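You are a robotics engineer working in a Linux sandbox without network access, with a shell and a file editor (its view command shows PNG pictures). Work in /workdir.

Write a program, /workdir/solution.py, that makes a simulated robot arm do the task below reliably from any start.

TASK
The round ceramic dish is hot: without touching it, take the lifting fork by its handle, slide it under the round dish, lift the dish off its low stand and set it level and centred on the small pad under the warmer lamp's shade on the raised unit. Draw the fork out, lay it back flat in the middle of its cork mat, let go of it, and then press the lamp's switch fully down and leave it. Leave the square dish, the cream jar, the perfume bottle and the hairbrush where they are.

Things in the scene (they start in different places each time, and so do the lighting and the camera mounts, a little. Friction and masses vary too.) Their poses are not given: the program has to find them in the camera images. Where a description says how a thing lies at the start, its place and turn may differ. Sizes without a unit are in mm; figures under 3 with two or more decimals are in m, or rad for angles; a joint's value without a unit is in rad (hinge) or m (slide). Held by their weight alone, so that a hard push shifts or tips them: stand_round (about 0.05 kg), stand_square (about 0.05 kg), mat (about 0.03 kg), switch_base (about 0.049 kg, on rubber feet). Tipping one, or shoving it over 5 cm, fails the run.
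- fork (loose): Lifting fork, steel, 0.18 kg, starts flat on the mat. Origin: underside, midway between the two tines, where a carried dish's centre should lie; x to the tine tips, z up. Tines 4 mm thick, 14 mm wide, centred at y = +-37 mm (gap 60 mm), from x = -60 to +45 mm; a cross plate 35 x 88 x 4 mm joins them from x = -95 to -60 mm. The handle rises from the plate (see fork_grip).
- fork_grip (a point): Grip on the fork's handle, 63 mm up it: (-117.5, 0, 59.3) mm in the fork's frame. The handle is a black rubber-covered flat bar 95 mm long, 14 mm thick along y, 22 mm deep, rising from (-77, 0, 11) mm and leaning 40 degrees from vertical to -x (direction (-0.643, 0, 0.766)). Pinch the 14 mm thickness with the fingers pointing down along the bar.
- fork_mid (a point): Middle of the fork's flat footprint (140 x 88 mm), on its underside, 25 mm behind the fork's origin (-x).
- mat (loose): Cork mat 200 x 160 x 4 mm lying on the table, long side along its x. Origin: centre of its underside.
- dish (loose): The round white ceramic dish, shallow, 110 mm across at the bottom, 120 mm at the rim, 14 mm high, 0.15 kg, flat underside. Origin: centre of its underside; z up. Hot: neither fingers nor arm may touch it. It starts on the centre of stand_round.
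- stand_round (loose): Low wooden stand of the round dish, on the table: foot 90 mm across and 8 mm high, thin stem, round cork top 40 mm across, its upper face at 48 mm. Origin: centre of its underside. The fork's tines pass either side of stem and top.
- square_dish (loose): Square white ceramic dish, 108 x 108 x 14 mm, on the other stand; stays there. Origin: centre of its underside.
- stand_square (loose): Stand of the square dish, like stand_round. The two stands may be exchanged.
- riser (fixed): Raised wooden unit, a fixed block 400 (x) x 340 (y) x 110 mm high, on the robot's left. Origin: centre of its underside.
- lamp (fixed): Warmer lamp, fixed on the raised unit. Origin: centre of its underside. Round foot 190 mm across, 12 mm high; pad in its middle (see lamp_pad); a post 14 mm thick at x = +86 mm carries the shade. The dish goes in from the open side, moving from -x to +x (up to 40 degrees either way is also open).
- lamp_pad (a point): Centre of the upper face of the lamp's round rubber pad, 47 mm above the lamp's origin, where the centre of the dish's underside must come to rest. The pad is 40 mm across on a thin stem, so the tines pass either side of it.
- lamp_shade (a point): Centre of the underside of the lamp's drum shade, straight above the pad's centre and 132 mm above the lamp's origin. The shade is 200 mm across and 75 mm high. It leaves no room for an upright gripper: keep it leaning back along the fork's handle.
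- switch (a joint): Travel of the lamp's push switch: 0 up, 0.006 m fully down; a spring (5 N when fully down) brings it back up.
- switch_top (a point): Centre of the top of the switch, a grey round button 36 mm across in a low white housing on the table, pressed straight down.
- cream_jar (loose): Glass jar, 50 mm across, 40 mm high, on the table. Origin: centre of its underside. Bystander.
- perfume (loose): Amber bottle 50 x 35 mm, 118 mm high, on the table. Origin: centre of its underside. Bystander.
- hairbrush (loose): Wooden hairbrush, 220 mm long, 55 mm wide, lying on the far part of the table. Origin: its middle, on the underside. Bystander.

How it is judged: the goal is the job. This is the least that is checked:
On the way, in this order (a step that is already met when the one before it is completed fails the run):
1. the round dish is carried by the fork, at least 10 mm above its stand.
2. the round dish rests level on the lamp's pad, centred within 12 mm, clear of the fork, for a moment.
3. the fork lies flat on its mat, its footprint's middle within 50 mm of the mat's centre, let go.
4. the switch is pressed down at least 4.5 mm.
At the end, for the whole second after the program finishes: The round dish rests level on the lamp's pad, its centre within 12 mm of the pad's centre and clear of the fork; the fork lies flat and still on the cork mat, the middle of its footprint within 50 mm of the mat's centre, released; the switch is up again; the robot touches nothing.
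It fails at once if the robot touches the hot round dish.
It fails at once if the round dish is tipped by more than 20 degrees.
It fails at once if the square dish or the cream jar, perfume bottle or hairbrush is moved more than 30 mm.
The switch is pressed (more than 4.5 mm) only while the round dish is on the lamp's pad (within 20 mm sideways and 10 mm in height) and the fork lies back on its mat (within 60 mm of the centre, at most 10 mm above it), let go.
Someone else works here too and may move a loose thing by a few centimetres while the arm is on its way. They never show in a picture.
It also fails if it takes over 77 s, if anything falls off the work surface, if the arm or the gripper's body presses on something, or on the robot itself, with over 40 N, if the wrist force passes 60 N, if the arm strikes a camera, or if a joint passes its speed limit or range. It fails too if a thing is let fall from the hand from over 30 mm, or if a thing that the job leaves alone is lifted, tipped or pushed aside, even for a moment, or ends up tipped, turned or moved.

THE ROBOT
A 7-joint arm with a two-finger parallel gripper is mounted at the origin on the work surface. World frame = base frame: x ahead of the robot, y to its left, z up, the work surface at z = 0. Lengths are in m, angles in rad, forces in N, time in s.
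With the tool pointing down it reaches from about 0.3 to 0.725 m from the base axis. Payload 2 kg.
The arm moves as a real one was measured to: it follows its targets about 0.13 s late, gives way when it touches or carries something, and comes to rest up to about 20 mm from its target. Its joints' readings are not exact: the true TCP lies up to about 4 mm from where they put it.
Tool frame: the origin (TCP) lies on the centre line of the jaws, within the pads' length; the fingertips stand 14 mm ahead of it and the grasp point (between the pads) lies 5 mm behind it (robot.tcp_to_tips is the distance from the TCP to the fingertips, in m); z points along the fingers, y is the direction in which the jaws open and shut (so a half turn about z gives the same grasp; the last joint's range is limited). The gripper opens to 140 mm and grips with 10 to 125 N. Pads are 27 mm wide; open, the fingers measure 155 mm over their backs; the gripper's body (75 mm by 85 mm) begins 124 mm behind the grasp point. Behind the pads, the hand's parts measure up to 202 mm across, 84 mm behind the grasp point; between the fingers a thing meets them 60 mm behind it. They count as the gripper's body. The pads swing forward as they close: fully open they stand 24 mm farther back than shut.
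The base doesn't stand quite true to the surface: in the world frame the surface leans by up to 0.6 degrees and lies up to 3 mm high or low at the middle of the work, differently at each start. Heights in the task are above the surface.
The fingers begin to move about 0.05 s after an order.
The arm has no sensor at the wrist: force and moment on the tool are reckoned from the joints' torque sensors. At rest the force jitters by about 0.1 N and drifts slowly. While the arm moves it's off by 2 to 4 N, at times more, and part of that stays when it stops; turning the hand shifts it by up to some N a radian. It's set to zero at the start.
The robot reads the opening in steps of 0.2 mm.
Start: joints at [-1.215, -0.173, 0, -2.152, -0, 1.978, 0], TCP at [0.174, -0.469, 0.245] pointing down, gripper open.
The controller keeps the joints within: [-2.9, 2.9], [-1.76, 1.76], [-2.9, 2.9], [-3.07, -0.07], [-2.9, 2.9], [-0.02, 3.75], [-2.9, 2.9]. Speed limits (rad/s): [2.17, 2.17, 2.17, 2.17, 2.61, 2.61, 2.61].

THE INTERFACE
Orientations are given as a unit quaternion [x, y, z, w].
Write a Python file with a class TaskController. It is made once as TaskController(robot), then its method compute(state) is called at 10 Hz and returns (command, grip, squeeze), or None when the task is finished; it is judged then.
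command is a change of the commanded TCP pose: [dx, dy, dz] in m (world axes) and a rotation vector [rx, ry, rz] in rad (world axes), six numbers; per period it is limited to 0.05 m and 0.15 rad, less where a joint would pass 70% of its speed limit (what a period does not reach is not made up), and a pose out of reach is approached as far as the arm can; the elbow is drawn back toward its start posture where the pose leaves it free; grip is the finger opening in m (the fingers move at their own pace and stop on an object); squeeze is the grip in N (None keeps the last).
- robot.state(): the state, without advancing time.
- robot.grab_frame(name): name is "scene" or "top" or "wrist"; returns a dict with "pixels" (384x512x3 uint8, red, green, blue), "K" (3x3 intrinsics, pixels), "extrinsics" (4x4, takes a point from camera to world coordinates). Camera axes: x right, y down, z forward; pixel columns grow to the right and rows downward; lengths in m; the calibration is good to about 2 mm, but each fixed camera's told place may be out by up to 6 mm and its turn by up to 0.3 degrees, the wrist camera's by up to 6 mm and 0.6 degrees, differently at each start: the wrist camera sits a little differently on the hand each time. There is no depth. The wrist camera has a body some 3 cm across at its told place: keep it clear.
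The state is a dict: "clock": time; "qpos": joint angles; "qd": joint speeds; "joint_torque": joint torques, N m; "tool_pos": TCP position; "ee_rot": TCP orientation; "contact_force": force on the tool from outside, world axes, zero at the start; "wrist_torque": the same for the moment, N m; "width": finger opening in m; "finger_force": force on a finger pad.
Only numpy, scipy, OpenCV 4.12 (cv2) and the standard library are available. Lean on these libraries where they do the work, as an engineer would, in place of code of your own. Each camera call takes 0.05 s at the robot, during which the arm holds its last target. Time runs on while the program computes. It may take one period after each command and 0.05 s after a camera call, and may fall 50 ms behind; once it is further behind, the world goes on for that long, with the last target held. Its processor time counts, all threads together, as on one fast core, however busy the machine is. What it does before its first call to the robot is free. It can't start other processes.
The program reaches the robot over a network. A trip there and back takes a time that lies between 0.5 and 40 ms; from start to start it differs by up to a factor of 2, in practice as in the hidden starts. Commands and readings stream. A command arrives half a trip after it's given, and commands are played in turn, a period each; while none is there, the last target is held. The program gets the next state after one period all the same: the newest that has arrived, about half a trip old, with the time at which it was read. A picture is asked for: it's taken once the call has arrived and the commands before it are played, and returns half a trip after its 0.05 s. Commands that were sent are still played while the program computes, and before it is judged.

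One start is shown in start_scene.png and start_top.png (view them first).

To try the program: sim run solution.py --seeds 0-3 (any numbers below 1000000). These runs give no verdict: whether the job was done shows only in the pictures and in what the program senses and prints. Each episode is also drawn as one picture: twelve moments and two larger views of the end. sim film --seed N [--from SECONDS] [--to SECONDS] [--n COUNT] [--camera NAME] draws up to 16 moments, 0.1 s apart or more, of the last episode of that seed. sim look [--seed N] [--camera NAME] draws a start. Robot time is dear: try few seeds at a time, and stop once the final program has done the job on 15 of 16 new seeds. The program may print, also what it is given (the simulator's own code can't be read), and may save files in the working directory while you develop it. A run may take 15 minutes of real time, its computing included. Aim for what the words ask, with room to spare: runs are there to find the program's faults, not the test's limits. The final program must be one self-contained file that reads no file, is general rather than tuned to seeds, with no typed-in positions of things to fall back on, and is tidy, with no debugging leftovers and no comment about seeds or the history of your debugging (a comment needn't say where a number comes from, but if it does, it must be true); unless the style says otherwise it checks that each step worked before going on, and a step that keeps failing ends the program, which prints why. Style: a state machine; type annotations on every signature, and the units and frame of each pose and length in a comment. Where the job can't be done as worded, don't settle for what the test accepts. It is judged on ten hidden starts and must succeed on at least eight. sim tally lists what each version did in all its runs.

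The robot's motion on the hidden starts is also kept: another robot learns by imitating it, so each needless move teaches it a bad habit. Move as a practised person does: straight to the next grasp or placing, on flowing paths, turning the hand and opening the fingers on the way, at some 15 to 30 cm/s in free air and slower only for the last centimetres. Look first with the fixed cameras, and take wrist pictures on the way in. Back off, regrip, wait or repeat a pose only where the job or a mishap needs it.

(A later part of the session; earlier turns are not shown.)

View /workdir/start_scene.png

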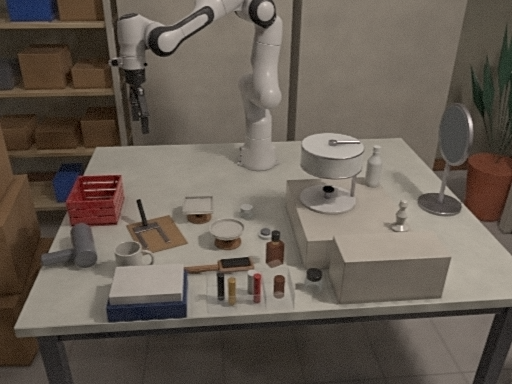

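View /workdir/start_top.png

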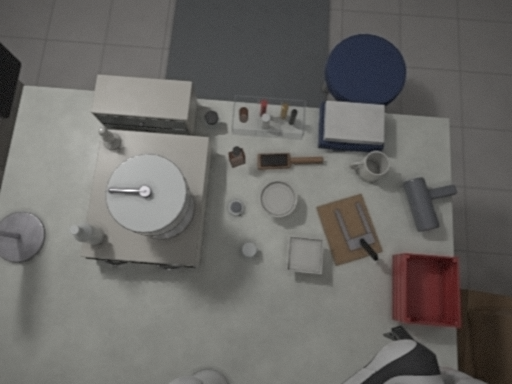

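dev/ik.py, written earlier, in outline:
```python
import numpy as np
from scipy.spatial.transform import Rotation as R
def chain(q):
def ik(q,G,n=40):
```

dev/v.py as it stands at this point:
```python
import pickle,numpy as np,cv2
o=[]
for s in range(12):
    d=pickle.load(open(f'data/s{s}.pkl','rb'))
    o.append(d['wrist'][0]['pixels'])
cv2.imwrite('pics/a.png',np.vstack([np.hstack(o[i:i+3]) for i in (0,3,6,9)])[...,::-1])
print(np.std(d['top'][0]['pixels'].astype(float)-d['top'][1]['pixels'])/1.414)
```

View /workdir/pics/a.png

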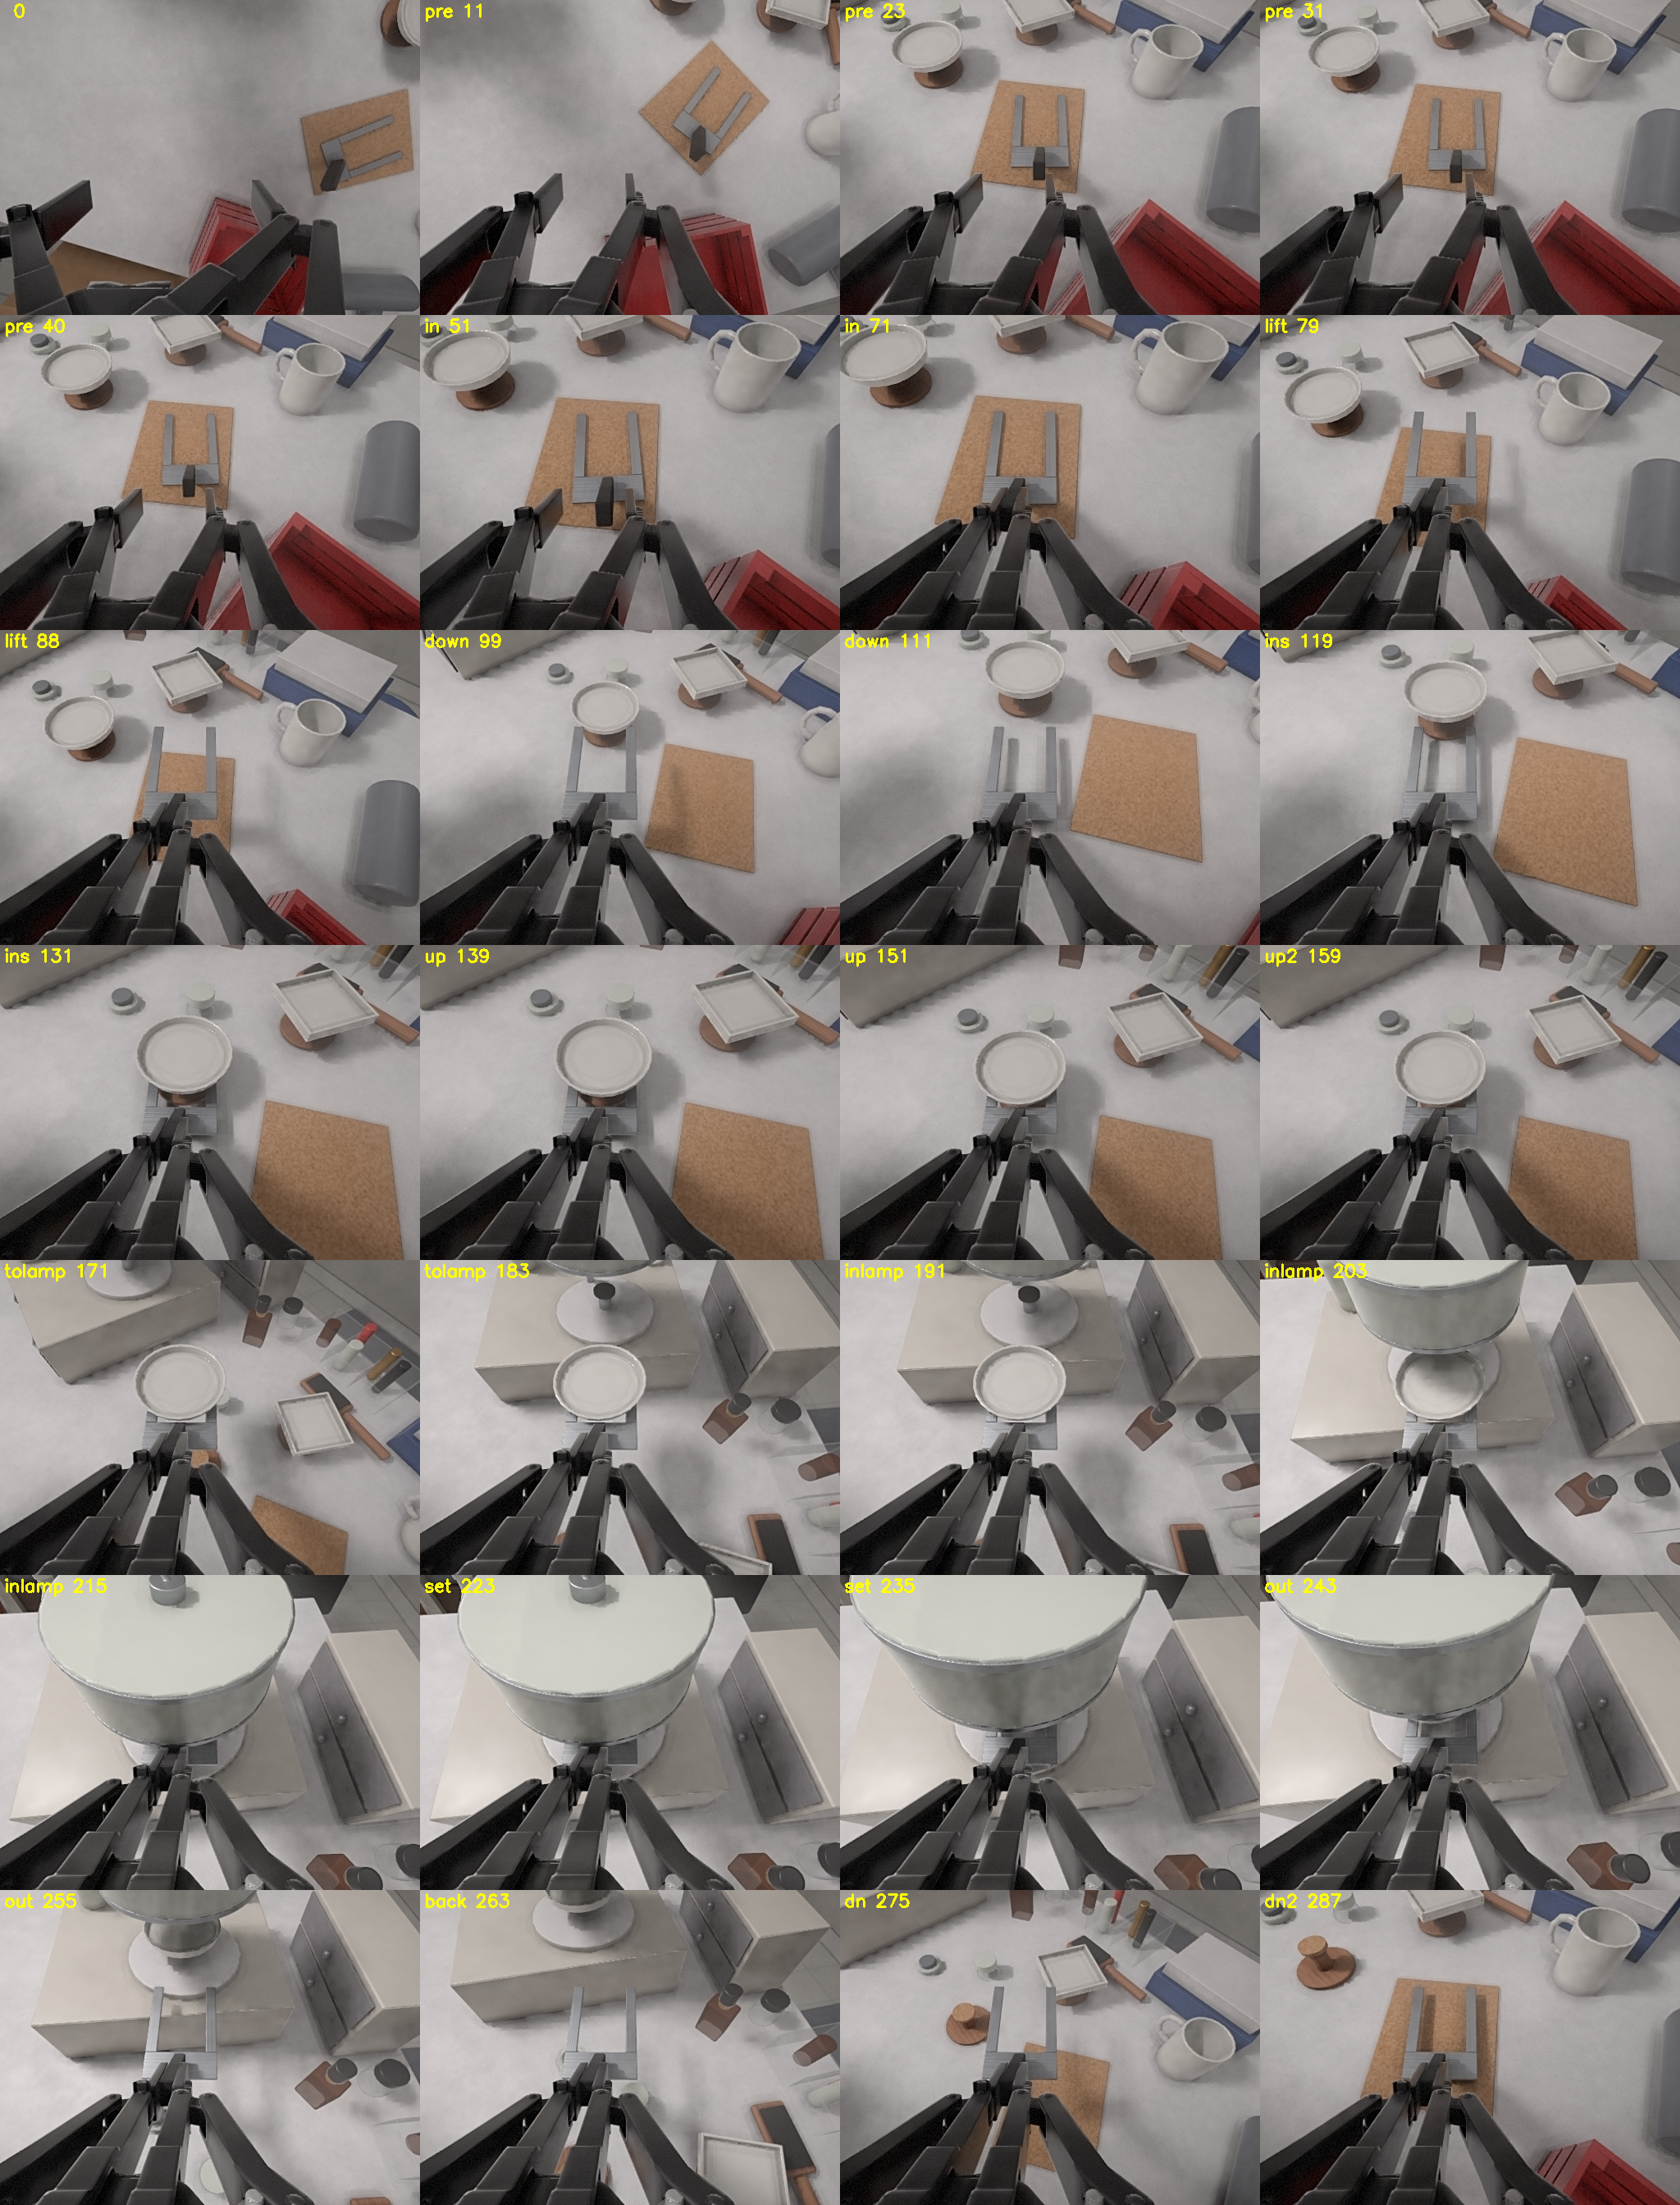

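```bash
cd /workdir; cat > dev/fric.py <<'E'
import pickle,sys,numpy as np
sys.path.insert(0,'dev');from ik import *
log,pics=pickle.load(open('data/e1.pkl','rb'))
C=log[0]['T'].copy();rows=[]
print('fk err',max(np.abs(chain(l['qpos'])[-1]@X-l['T']).max() for l in log))
Cs=[]
for l in log:
    Cs.append(C.copy());C[:3,3]+=l['cmd'][:3];C[:3,:3]=R.from_rotvec(l['cmd'][3:]).as_matrix()@C[:3,:3]
A=[];Y=[];I=[]
S=np.zeros(7)
for i,l in enumerate(log[:365]):
    c=chain(l['qpos']);T=c[-1]@X;J=np.array([np.r_[np.cross(t[:3,2],T[:3,3]-t[:3,3]),t[:3,2]] for t in c]).T
    e=np.r_[(Cs[i]-T)[:3,3],R.from_matrix(Cs[i][:3,:3]@T[:3,:3].T).as_rotvec()]
    if 56<i<76 or 295<i<312 or i<1: continue
    qd=l['qd'];load=(76<i<296)*1.8+(145<i<229)*1.5
    mv=np.sign(qd)*(abs(qd)>.01)
    A.append(np.hstack([J*np.tanh(qd/.01),J*qd,J*(J[2]*load),J[:,[1,3,5]]]));Y.append(e);I.append((i,(abs(qd)>.01).sum()))
W=np.array([1,1,1,.3,.3,.3]);A=np.array(A);Y=np.array(Y);I=np.array(I);ok=I[:,1]>=5
x=np.linalg.lstsq((A*W[:,None])[ok].reshape(-1,A.shape[2]),(Y*W)[ok].ravel(),rcond=None)[0]
np.set_printoptions(precision=4);print(x[:7],x[7:14],x[14:21],x[21:],sep='\n');print(ok.sum(),Y[ok].std(0),(Y-A@x)[ok].std(0))
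E
python3 dev/fric.py
cat > dev/v.py <<'E'
import pickle,numpy as np,cv2
log,pics=pickle.load(open('data/e1.pkl','rb'))
w={p['k']:p for p in pics if p['name']=='wrist'}
def z(k,x,y,n=160):
    k=min(w,key=lambda a:abs(a-k));return cv2.resize(w[k]['pixels'][y:y+n,x:x+n],(640,640),interpolation=cv2.INTER_CUBIC)
cv2.imwrite('pics/a.png',np.vstack([np.hstack([z(111,150,0),z(139,110,40),z(159,140,90)]),np.hstack([z(191,140,0),z(47,110,120),z(291,80,0)])])[...,::-1])
from scipy.spatial.transform import Rotation as R
for p in list(w.values())[:12]:
    st=p['st'];T=np.eye(4);T[:3,:3]=R.from_quat(st['ee_rot']).as_matrix();T[:3,3]=st['tool_pos'];print(p['k'],st['clock'],(np.linalg.inv(T)@p['extrinsics'])[:3,3].round(4))
E
python3 dev/v.py
```

View /workdir/pics/a.png

```text
fk err 2.3323237964275462e-05
[0.0041 0.0046 0.0042 0.0035 0.0219 0.0082 0.017 ]
[0.1516 0.2193 0.164  0.2289 0.1405 0.2199 0.1743]
[  -0.        0.009    -0.0242   -0.0009    0.026     0.0559 -258.7571]
[-0.0124 -0.0036 -0.0004]
211 [0.0114 0.0174 0.0126 0.0324 0.0217 0.0405] [0.0037 0.0044 0.0042 0.0103 0.0087 0.0076]
0 0.2083 [-0.0738 -0.0248 -0.2102]
3 1.0 [-0.0752 -0.0223 -0.2119]
7 1.4833 [-0.0798 -0.0187 -0.213 ]
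11 1.9583 [-0.0776 -0.0198 -0.2127]
15 2.4417 [-0.0775 -0.0198 -0.2139]
19 2.9167 [-0.0767 -0.0215 -0.2134]
23 3.4 [-0.0738 -0.0246 -0.2101]
27 3.875 [-0.0737 -0.0248 -0.2101]
30 4.2583 [-0.0737 -0.0248 -0.2101]
31 4.575 [-0.0739 -0.0247 -0.2102]
35 5.0583 [-0.074  -0.0243 -0.2098]
39 5.5333 [-0.0739 -0.0247 -0.2103]
```

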